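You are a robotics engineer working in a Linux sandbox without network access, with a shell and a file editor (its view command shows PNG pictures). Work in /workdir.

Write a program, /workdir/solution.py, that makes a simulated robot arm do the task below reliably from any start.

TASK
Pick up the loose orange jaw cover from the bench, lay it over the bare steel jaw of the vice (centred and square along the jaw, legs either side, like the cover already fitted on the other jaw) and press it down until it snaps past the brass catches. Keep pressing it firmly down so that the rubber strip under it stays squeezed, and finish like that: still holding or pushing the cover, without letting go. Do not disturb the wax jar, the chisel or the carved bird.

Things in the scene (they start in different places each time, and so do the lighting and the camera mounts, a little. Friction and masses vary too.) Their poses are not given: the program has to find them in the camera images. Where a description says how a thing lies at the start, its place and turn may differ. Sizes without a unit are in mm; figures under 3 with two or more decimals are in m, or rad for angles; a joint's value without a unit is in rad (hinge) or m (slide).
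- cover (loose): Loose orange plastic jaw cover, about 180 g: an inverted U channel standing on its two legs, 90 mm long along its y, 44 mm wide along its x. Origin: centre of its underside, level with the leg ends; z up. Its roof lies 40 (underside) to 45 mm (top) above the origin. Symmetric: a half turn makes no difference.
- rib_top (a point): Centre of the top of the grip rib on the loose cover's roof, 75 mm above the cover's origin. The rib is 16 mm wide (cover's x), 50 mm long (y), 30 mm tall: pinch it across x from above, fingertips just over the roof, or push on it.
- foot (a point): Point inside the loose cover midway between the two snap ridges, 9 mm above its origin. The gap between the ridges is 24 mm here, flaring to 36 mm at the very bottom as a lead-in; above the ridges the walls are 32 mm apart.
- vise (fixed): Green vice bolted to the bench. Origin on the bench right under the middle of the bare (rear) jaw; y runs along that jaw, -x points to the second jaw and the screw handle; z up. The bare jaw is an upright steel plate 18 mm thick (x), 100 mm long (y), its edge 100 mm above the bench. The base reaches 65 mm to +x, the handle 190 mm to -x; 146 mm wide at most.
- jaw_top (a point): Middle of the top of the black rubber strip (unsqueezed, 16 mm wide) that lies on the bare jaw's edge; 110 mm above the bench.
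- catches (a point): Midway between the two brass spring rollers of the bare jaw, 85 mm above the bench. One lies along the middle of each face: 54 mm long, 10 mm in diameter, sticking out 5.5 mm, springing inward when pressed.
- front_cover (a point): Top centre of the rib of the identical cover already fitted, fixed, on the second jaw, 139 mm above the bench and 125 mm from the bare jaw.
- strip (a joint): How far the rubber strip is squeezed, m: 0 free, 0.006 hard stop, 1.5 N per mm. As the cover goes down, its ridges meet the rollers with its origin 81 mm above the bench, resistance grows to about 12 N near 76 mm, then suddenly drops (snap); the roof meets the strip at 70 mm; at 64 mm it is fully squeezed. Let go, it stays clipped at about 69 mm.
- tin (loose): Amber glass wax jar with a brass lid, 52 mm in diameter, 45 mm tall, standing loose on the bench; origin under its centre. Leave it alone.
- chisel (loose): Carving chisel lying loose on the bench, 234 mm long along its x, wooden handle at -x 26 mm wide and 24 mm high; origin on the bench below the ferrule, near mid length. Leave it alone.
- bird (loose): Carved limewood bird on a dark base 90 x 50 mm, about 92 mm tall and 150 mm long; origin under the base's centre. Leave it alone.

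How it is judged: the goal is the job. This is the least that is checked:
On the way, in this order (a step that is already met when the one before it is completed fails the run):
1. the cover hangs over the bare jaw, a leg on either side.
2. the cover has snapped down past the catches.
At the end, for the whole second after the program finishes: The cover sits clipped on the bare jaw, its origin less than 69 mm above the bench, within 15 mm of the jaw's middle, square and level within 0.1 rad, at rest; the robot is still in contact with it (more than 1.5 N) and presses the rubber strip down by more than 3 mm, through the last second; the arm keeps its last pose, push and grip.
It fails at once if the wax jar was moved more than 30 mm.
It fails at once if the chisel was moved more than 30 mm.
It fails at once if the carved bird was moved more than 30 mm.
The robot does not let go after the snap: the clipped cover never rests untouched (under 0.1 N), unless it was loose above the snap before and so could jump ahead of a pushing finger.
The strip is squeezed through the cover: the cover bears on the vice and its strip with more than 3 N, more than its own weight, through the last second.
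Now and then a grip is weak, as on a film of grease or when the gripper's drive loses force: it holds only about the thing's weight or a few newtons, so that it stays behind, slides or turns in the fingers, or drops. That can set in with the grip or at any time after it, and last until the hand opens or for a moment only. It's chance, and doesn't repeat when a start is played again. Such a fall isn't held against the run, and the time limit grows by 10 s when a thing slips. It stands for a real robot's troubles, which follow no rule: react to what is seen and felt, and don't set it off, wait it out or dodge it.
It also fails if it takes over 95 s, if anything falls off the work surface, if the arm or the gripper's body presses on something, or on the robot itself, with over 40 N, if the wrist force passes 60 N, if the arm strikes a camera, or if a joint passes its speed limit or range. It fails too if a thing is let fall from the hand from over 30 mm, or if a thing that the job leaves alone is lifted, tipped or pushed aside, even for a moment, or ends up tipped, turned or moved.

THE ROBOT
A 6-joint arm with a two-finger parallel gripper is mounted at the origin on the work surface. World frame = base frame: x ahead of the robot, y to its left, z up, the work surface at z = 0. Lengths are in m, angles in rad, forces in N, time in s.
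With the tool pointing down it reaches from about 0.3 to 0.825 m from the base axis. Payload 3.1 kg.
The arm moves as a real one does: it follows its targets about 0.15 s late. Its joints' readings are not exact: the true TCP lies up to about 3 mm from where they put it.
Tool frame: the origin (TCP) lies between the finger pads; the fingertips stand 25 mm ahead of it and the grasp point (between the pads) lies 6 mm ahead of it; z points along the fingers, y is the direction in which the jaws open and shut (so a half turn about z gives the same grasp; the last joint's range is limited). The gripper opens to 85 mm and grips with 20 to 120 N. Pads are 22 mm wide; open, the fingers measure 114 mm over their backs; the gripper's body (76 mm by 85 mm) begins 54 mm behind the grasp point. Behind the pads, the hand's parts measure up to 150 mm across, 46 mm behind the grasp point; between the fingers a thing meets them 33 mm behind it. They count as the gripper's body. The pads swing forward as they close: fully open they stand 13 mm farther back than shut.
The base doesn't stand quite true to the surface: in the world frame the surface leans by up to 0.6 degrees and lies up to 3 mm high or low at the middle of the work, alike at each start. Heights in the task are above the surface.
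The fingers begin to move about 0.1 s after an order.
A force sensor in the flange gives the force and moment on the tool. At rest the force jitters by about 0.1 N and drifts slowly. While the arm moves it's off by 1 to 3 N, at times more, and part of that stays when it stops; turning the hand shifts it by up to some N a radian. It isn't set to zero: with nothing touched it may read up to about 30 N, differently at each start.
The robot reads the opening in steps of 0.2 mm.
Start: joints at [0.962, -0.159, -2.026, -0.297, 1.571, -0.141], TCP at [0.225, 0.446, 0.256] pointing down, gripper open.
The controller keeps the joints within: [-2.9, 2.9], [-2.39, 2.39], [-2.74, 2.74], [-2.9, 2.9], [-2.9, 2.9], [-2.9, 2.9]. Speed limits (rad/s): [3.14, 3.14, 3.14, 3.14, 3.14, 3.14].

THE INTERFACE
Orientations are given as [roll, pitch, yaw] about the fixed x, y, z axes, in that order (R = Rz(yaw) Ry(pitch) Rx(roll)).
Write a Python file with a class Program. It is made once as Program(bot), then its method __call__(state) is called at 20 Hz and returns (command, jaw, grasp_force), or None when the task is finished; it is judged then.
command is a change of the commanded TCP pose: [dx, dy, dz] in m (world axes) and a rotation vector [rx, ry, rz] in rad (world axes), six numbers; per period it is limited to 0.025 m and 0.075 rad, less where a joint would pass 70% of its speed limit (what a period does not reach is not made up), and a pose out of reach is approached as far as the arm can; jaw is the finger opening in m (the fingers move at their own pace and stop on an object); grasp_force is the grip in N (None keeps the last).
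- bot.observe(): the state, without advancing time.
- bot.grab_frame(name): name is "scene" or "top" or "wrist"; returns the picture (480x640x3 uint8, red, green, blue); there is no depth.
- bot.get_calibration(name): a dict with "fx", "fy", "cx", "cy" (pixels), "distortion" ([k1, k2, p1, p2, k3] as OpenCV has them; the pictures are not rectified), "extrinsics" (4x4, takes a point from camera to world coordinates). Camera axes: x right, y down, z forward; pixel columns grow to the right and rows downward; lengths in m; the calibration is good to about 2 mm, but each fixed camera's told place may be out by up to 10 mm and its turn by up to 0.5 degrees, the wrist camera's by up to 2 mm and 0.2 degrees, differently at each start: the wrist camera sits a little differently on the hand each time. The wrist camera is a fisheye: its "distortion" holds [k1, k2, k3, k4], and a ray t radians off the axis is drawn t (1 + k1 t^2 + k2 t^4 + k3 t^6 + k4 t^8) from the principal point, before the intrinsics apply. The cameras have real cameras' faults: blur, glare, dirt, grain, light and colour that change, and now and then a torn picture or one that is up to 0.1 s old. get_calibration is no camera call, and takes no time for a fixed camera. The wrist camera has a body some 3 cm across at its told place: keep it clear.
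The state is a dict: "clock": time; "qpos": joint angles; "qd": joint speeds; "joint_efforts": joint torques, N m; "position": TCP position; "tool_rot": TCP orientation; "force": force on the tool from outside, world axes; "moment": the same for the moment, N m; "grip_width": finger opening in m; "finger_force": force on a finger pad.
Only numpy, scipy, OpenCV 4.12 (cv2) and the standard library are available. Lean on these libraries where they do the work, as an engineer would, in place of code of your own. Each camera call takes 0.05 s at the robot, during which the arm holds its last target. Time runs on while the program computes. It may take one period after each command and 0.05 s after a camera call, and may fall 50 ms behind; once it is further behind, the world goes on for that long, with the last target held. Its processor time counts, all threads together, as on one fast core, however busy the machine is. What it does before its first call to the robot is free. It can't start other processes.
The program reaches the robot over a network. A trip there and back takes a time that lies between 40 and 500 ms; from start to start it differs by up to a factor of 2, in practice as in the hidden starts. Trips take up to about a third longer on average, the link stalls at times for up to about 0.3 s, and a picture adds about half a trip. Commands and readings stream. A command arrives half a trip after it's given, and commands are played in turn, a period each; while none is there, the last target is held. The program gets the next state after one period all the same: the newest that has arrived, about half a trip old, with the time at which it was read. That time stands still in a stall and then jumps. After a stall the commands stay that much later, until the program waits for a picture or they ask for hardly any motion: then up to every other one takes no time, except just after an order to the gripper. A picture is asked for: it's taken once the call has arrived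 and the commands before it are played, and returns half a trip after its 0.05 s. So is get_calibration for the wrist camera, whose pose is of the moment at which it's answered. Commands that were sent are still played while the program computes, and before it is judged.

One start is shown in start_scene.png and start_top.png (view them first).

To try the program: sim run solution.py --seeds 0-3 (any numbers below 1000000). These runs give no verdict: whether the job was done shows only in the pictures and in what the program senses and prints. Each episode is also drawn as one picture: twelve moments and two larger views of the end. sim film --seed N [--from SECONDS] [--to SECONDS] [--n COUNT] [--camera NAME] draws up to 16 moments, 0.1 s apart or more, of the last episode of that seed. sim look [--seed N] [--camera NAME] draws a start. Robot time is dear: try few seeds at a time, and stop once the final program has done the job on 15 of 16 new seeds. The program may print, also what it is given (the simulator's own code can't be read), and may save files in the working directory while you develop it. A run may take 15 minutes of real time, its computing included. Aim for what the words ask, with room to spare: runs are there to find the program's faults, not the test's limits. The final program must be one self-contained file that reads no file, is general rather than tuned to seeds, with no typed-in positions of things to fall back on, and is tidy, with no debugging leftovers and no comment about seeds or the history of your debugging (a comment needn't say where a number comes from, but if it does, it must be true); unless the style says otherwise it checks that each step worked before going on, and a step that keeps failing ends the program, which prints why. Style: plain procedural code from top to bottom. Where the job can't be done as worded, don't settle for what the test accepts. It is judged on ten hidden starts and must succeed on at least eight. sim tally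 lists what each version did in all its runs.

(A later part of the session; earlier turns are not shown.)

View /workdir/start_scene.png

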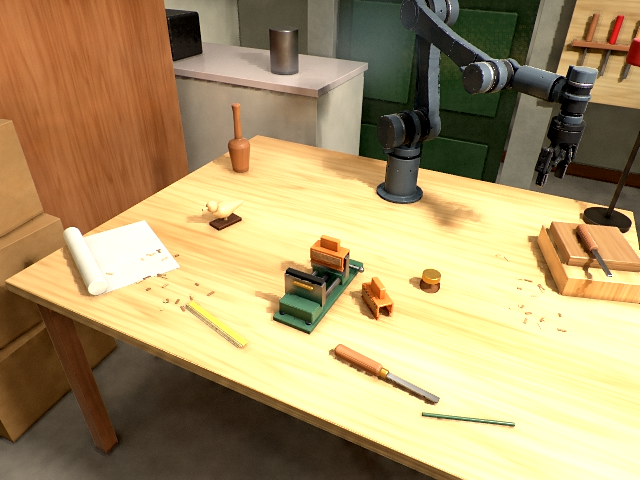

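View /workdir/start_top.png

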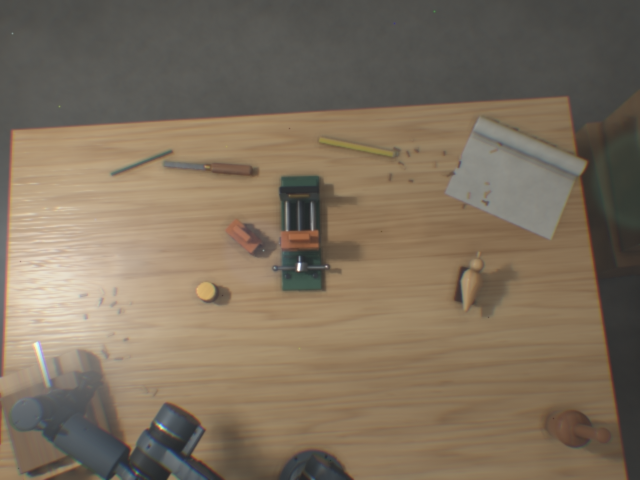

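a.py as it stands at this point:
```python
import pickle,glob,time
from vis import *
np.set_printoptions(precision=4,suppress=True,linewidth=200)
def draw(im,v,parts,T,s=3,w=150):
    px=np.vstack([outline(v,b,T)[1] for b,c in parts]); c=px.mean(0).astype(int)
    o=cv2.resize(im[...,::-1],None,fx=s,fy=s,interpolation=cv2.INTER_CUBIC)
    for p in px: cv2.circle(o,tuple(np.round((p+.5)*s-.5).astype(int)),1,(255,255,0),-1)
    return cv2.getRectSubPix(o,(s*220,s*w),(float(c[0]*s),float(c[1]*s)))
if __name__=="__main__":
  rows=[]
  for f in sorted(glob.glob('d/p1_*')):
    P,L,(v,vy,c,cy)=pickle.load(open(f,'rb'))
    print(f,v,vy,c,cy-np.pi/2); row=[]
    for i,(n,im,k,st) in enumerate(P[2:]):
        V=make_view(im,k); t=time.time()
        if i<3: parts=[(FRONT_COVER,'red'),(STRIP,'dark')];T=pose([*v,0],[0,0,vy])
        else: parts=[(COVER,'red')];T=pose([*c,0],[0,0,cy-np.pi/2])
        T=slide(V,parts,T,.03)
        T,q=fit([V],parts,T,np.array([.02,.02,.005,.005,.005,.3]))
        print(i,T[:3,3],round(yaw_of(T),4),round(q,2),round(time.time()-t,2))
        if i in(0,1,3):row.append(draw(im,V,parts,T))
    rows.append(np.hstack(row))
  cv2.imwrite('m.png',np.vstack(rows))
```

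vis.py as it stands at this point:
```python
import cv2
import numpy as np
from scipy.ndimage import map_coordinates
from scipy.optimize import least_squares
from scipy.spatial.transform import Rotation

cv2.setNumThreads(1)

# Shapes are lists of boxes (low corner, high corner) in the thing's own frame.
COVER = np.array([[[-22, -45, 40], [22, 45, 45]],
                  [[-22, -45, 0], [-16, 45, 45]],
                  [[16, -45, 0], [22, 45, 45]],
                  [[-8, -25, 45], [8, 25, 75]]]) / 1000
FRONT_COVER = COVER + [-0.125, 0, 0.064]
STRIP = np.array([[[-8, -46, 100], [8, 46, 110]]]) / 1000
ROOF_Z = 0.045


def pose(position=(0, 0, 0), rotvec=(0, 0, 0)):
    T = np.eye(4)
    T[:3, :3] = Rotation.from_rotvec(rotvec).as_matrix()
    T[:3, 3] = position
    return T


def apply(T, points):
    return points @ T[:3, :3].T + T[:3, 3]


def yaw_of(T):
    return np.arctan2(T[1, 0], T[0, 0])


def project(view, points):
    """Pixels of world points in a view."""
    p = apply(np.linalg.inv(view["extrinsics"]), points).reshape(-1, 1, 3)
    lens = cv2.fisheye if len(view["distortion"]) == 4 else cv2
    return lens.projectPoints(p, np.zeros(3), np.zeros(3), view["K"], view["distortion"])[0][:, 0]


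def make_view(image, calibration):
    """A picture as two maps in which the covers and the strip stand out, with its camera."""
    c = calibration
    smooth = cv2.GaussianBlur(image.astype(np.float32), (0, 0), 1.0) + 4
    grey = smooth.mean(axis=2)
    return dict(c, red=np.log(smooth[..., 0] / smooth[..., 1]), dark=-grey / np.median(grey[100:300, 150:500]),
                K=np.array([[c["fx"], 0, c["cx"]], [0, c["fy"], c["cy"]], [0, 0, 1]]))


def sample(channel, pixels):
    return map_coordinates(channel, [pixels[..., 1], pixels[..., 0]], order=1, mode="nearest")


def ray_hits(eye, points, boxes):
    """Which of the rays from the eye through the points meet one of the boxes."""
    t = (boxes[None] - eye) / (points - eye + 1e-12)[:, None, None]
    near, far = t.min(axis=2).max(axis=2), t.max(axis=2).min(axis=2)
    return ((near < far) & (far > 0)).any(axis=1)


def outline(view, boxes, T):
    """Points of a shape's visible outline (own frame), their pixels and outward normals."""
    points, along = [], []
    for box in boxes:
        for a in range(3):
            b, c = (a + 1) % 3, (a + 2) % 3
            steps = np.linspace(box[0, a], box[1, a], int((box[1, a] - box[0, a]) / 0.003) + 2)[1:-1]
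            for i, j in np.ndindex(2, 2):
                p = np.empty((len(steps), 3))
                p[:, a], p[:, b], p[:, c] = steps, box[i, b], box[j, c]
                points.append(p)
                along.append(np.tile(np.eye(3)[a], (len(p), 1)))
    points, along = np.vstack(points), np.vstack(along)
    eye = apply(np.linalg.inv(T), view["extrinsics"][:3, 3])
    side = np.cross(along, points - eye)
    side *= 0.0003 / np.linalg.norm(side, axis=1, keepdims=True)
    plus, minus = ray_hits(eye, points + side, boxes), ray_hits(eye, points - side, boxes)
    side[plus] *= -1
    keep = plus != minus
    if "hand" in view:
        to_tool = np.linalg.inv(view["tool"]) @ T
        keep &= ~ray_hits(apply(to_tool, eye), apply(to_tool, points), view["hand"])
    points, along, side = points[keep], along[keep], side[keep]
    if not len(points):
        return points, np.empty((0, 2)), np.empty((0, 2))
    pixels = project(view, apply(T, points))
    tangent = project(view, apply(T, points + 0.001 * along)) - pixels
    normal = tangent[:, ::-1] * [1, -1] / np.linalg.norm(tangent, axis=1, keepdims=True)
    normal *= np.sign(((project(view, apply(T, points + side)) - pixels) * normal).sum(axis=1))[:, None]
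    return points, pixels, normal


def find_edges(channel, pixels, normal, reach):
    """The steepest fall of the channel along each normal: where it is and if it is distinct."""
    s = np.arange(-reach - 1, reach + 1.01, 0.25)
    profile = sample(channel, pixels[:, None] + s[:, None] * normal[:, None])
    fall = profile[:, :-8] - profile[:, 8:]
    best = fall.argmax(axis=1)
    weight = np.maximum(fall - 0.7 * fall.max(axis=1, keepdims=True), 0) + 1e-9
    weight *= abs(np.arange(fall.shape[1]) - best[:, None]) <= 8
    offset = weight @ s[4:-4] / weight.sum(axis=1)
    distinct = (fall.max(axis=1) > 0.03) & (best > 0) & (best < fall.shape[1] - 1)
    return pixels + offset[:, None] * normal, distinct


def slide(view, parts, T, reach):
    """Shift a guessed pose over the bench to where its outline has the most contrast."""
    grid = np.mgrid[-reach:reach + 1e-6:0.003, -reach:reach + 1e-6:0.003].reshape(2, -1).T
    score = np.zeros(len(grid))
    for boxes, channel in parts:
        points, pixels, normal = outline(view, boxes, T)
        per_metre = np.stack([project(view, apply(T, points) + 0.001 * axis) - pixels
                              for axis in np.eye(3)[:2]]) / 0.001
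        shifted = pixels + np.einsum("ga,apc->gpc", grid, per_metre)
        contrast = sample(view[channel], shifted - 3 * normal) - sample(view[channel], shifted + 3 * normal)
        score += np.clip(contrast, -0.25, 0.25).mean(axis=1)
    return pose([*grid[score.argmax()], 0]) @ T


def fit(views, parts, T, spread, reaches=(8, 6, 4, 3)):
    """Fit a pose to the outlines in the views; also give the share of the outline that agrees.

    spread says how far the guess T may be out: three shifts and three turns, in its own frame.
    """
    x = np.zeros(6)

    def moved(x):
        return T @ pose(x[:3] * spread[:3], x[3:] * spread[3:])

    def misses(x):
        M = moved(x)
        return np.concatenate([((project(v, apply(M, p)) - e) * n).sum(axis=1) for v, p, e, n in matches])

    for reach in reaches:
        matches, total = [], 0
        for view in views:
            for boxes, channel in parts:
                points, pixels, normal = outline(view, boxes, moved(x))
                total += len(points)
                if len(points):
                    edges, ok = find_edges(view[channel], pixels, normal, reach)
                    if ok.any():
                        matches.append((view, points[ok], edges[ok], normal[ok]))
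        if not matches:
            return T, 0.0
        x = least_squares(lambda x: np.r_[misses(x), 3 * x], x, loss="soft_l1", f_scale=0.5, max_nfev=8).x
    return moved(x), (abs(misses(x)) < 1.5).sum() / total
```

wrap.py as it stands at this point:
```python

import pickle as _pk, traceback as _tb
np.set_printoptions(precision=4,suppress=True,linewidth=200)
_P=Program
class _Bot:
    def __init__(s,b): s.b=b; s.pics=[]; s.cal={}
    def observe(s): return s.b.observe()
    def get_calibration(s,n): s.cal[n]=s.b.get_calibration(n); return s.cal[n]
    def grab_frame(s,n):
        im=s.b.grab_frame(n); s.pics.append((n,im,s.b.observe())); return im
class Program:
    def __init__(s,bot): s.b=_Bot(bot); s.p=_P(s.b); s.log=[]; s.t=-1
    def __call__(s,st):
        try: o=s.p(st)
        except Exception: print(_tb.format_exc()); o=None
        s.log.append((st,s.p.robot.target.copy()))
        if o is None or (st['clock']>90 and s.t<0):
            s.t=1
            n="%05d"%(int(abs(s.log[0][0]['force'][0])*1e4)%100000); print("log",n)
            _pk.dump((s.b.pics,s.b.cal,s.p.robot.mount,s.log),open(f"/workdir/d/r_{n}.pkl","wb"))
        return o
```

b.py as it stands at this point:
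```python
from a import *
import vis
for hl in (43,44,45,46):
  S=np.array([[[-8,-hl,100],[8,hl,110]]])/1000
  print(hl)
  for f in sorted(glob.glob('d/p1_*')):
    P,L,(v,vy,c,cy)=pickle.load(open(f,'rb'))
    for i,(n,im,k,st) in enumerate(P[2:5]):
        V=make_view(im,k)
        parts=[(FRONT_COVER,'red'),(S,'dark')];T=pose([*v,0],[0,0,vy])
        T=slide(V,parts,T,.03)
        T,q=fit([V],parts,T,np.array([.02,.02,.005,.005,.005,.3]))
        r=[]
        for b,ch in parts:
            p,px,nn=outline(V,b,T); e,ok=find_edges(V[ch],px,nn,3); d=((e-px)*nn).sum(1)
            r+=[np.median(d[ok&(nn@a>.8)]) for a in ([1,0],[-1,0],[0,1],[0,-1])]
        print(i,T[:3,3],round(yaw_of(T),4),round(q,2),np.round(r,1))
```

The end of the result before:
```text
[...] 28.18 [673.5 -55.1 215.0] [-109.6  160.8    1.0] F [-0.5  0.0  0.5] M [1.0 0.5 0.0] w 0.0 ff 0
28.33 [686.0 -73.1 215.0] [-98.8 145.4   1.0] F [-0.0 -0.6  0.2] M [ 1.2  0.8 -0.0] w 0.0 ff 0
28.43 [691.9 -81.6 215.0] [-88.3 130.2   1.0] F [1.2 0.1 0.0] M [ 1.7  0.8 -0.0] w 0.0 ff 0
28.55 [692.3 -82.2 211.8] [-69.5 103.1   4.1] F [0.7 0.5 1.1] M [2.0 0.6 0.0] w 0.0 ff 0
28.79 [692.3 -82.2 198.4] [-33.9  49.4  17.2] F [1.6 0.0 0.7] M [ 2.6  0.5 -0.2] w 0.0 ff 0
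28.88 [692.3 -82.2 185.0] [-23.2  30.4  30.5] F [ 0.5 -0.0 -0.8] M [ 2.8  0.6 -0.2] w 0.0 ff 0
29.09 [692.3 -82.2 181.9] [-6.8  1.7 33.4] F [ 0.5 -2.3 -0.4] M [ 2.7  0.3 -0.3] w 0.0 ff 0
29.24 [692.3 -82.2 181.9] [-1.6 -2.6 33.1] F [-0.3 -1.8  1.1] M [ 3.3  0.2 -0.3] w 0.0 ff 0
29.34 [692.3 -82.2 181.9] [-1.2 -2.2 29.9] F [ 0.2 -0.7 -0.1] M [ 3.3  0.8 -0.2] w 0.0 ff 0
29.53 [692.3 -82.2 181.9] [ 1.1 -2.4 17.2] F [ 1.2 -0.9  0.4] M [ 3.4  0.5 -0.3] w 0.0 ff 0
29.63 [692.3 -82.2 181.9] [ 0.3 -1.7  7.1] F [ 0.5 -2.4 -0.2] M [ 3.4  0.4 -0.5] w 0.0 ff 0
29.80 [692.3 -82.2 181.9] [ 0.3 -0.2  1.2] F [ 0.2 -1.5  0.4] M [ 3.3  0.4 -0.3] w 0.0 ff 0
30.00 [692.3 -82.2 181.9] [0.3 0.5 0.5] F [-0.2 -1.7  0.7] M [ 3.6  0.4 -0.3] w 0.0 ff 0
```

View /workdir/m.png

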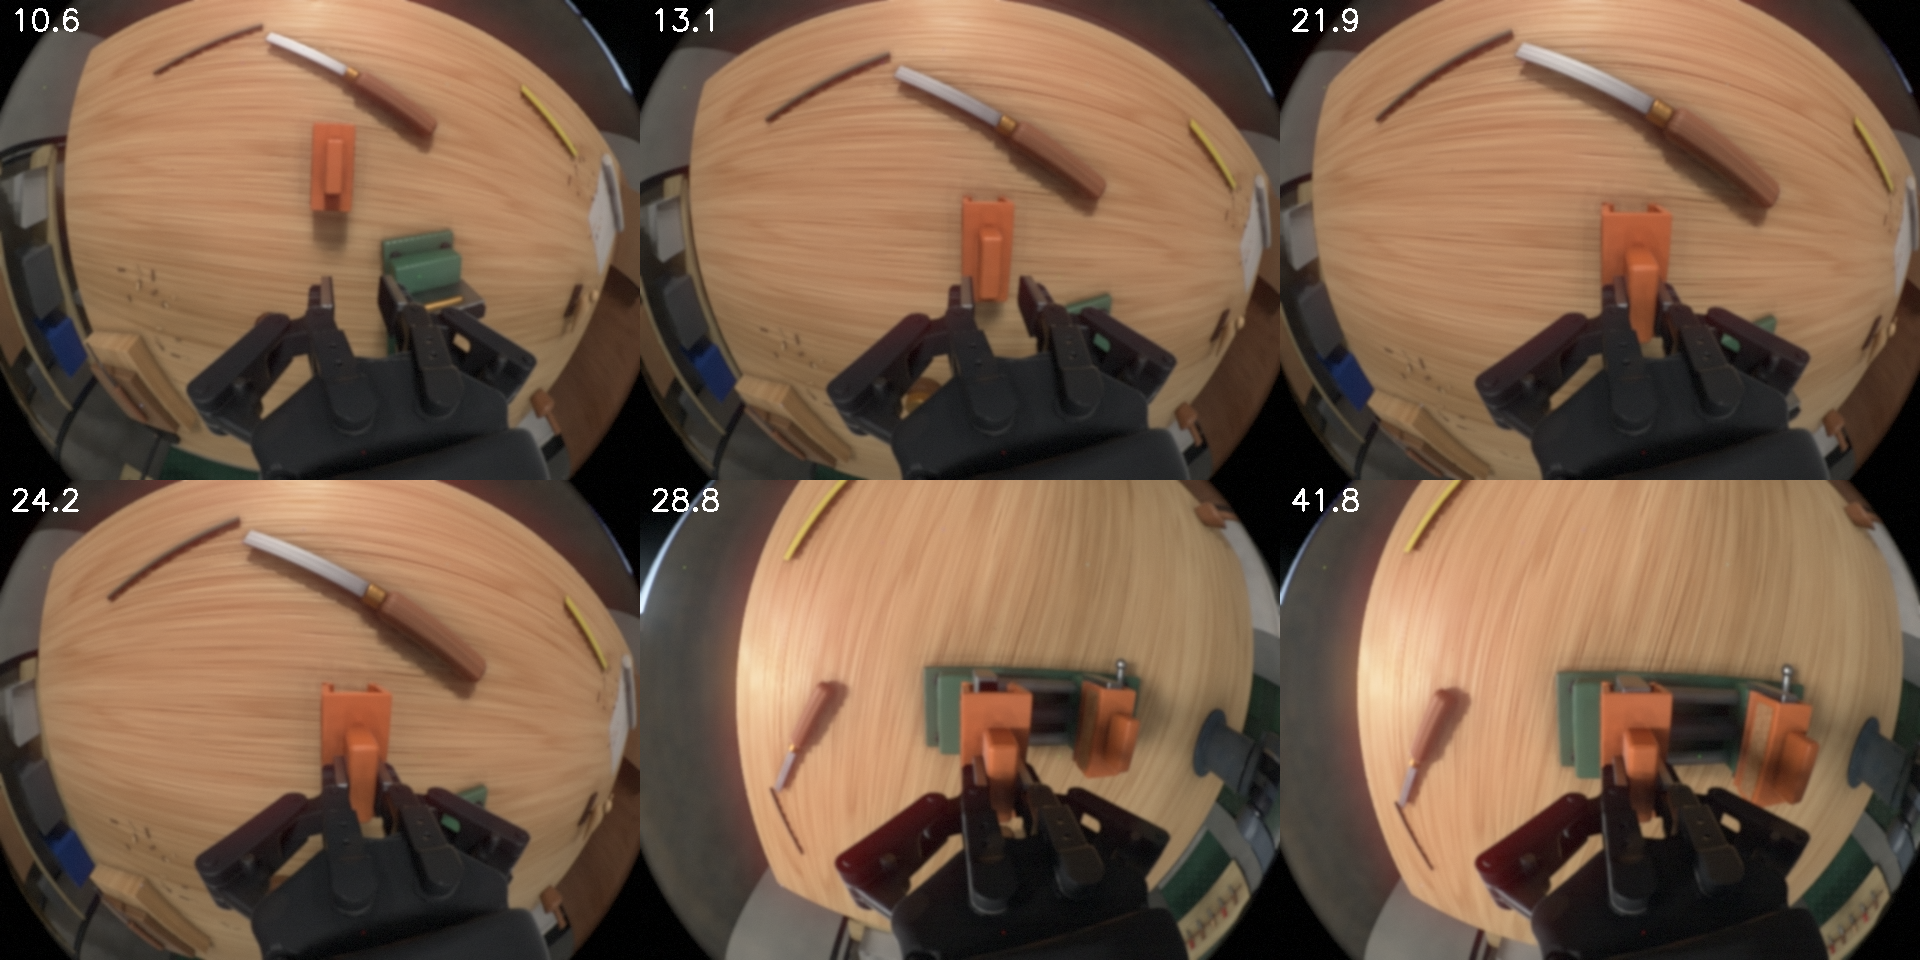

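```bash
cd /workdir; python3 - <<'E'
s=open('vis.py').read()
a=s.index("def find_edges"); b=s.index("def slide")
s=s[:a]+'''def find_edges(view, channel, pixels, normal, reach):
    """The shape's edge along each normal, and whether it is distinct."""
    s = np.arange(-reach - 1, reach + 1.01, 0.5)
    profile = sample(view[channel], pixels[:, None] + s[:, None] * normal[:, None])
    fall = profile[:, :-4] - profile[:, 4:]
    best = fall.argmax(axis=1)
    distinct = (fall.max(axis=1) > 0.03) & (best > 0) & (best < fall.shape[1] - 1)
    edges = pixels + s[2:-2][best, None] * normal
    # A colour ratio puts the edge too far to the darker side: move it to where the colours mix evenly.
    s = np.arange(-3.5, 3.51, 0.5)
    for _ in range(2):
        line = edges[:, None] + s[:, None] * normal[:, None]
        colours = np.stack([sample(plane, line) for plane in view["colours"]], axis=2)
        step = colours[:, :1] - colours[:, -1:]
        inside = ((colours - colours[:, -1:]) * step).sum(axis=2) / ((step ** 2).sum(axis=2) + 1e-6)
        edges = edges + np.clip(7.5 * (np.clip(inside, 0, 1).mean(axis=1) - 0.5), -1, 1)[:, None] * normal
    return edges, distinct


'''+s[b:]
s=s.replace("find_edges(view[channel], pixels","find_edges(view, channel, pixels")
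s=s.replace("return dict(c, red=","return dict(c, colours=cv2.split(smooth), red=")
s=s.replace('''        x = least_squares(lambda x: np.r_[misses(x), 3 * x], x, loss="soft_l1", f_scale=0.5, max_nfev=8).x
''','''        x = least_squares(lambda x: np.r_[np.arcsinh(2 * misses(x)) / 2, 2 * x], x, max_nfev=8).x
''')
open('vis.py','w').write(s)
E
cat vis.py ctl.py > lib.py; cat > c.py <<'E'
from lib import *
from a import draw
import pickle,glob,types
np.set_printoptions(precision=4,suppress=True,linewidth=200)
def views(n):
    pics,cal,mount,log=pickle.load(open(f'd/r_{n}.pkl','rb')); out=[]
    for nm,im,st in pics:
        if nm!='wrist': out.append(make_view(im,cal[nm])); out[-1]['im']=im; continue
        r=types.SimpleNamespace(bot=types.SimpleNamespace(grab_frame=lambda n:im,observe=lambda:st),lens=cal['wrist'],mount=mount)
        out.append(wrist_view(r)); out[-1]['im']=im
    return out
if __name__=="__main__":
  rows=[]
  for n in ('21767','06022'):
    V=views(n); vice,cover=overview(V[0]); row=[]
    for v in V[1:3]:
        vice,q=fit([v],VICE_PARTS,slide(v,VICE_PARTS,pose([*vice[:2,3],0],[0,0,yaw_of(vice)]),.03),np.array([.02,.02,.01,.005,.005,.3])); print('vice',vice[:3,3],yaw_of(vice),q)
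    for v in V[3:5]:
        cover,q=fit([v],COVER_PARTS,slide(v,COVER_PARTS,pose([*cover[:2,3],0],[0,0,yaw_of(cover)]),.03),np.array([.02,.02,.02,.005,.005,.3])); print('cov',cover[:3,3],yaw_of(cover),q)
    row.append(draw(v['im'],v,COVER_PARTS,cover,2))
    for v in V[5:]:
        T,q=fit([v],COVER_PARTS,v['tool']@IN_HAND,np.array([.003,.005,.01,.03,.005,.02])); D=np.linalg.inv(v['tool']@IN_HAND)@T
        print('hand',D[:3,3],Rotation.from_matrix(D[:3,:3]).as_rotvec(),q); row.append(draw(v['im'],v,COVER_PARTS,T,2))
    rows.append(np.hstack(row))
  cv2.imwrite('m.png',np.vstack(rows))
E
python3 c.py; sed -i 's/\[.02,.02,.005,/[.02,.02,.02,/' a.py; cp m.png m0.png; python3 a.py; sim film --seed 2 --from 24 --to 27.5 --n 12 --camera scene
```

View /workdir/m0.png

```text
vice [ 0.5396  0.0765 -0.0026] 0.265402656491243 0.9300411522633745
vice [ 0.5395  0.078  -0.0028] 0.27072748499122057 0.8110599078341014
cov [ 0.6699  0.2152 -0.0051] 1.639526934299983 0.9894736842105263
cov [ 0.6683  0.2155 -0.006 ] 1.6349456957801518 0.8924731182795699
hand [-0.0005  0.0011 -0.0066] [-0.0083  0.0003 -0.0058] 0.7474747474747475
hand [-0.0009  0.0012 -0.005 ] [-0.0137 -0.0011 -0.0059] 0.8211920529801324
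hand [-0.0009  0.0017 -0.0019] [-0.0062 -0.0009 -0.0007] 0.7919463087248322
hand [-0.001   0.0026 -0.0028] [ 0.0135 -0.0017 -0.0045] 0.87248322147651
vice [ 0.6945 -0.0837 -0.0018] -0.25109178672722104 0.8064516129032258
vice [ 0.6948 -0.0831 -0.0022] -0.2426955989940657 0.7441860465116279
cov [ 0.5164  0.1709 -0.0149] 0.7298588415111698 0.9139784946236559
cov [ 0.5183  0.1711 -0.0165] 0.7209115743717401 0.9285714285714286
hand [ 0.0029 -0.0014 -0.0118] [-0.012   0.0002 -0.0091] 0.872093023255814
hand [ 0.0018 -0.      0.0003] [ 0.0019 -0.0001 -0.002 ] 0.3411764705882353
hand [-0.     -0.0031  0.003 ] [ 0.0058 -0.     -0.001 ] 0.04
hand [ 0.0016 -0.0004  0.0011] [-0.0003  0.0001 -0.0029] 0.03125
d/p1_5233.pkl [ 0.7033 -0.0825] -0.24393178619609215 [0.5233 0.1732] 0.7071130189049493
0 [ 0.6946 -0.0832 -0.0023] -0.2475 0.65 0.2
1 [ 0.6941 -0.0837 -0.0022] -0.2513 0.69 0.18
2 [ 0.6948 -0.0799 -0.0021] -0.2343 0.6 0.19
3 [ 0.5155  0.1734 -0.0188] 0.7376 0.89 0.15
4 [ 0.5183  0.1698 -0.0144] 0.7297 0.75 0.15
d/p1_6426.pkl [ 0.6449 -0.0925] 0.045421618924911415 [0.6427 0.1948] 1.368453546853822
0 [ 0.6457 -0.0811 -0.0014] 0.0446 0.68 0.18
1 [ 0.6453 -0.0807 -0.0011] 0.0487 0.76 0.19
2 [ 0.6456 -0.0796 -0.0003] 0.0468 0.86 0.2
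3 [ 0.6408  0.2103 -0.028 ] 1.353 0.87 0.15
4 [ 0.6438  0.2069 -0.0061] 1.365 0.66 0.14
d/p1_6579.pkl [0.5299 0.0932] 0.27899718454245687 [0.658  0.2263] -4.605368024062509
0 [0.5357 0.0772 0.0038] 0.2725 0.75 0.2
1 [ 0.5374  0.0776 -0.0028] 0.2725 0.96 0.2
2 [ 0.5376  0.0762 -0.0031] 0.2663 0.94 0.19
3 [ 0.6697  0.2149 -0.0058] 1.6402 0.94 0.15
4 [ 0.672   0.2129 -0.0094] 1.64 0.73 0.14
picture: /workdir/pics/part_0_2.png
```

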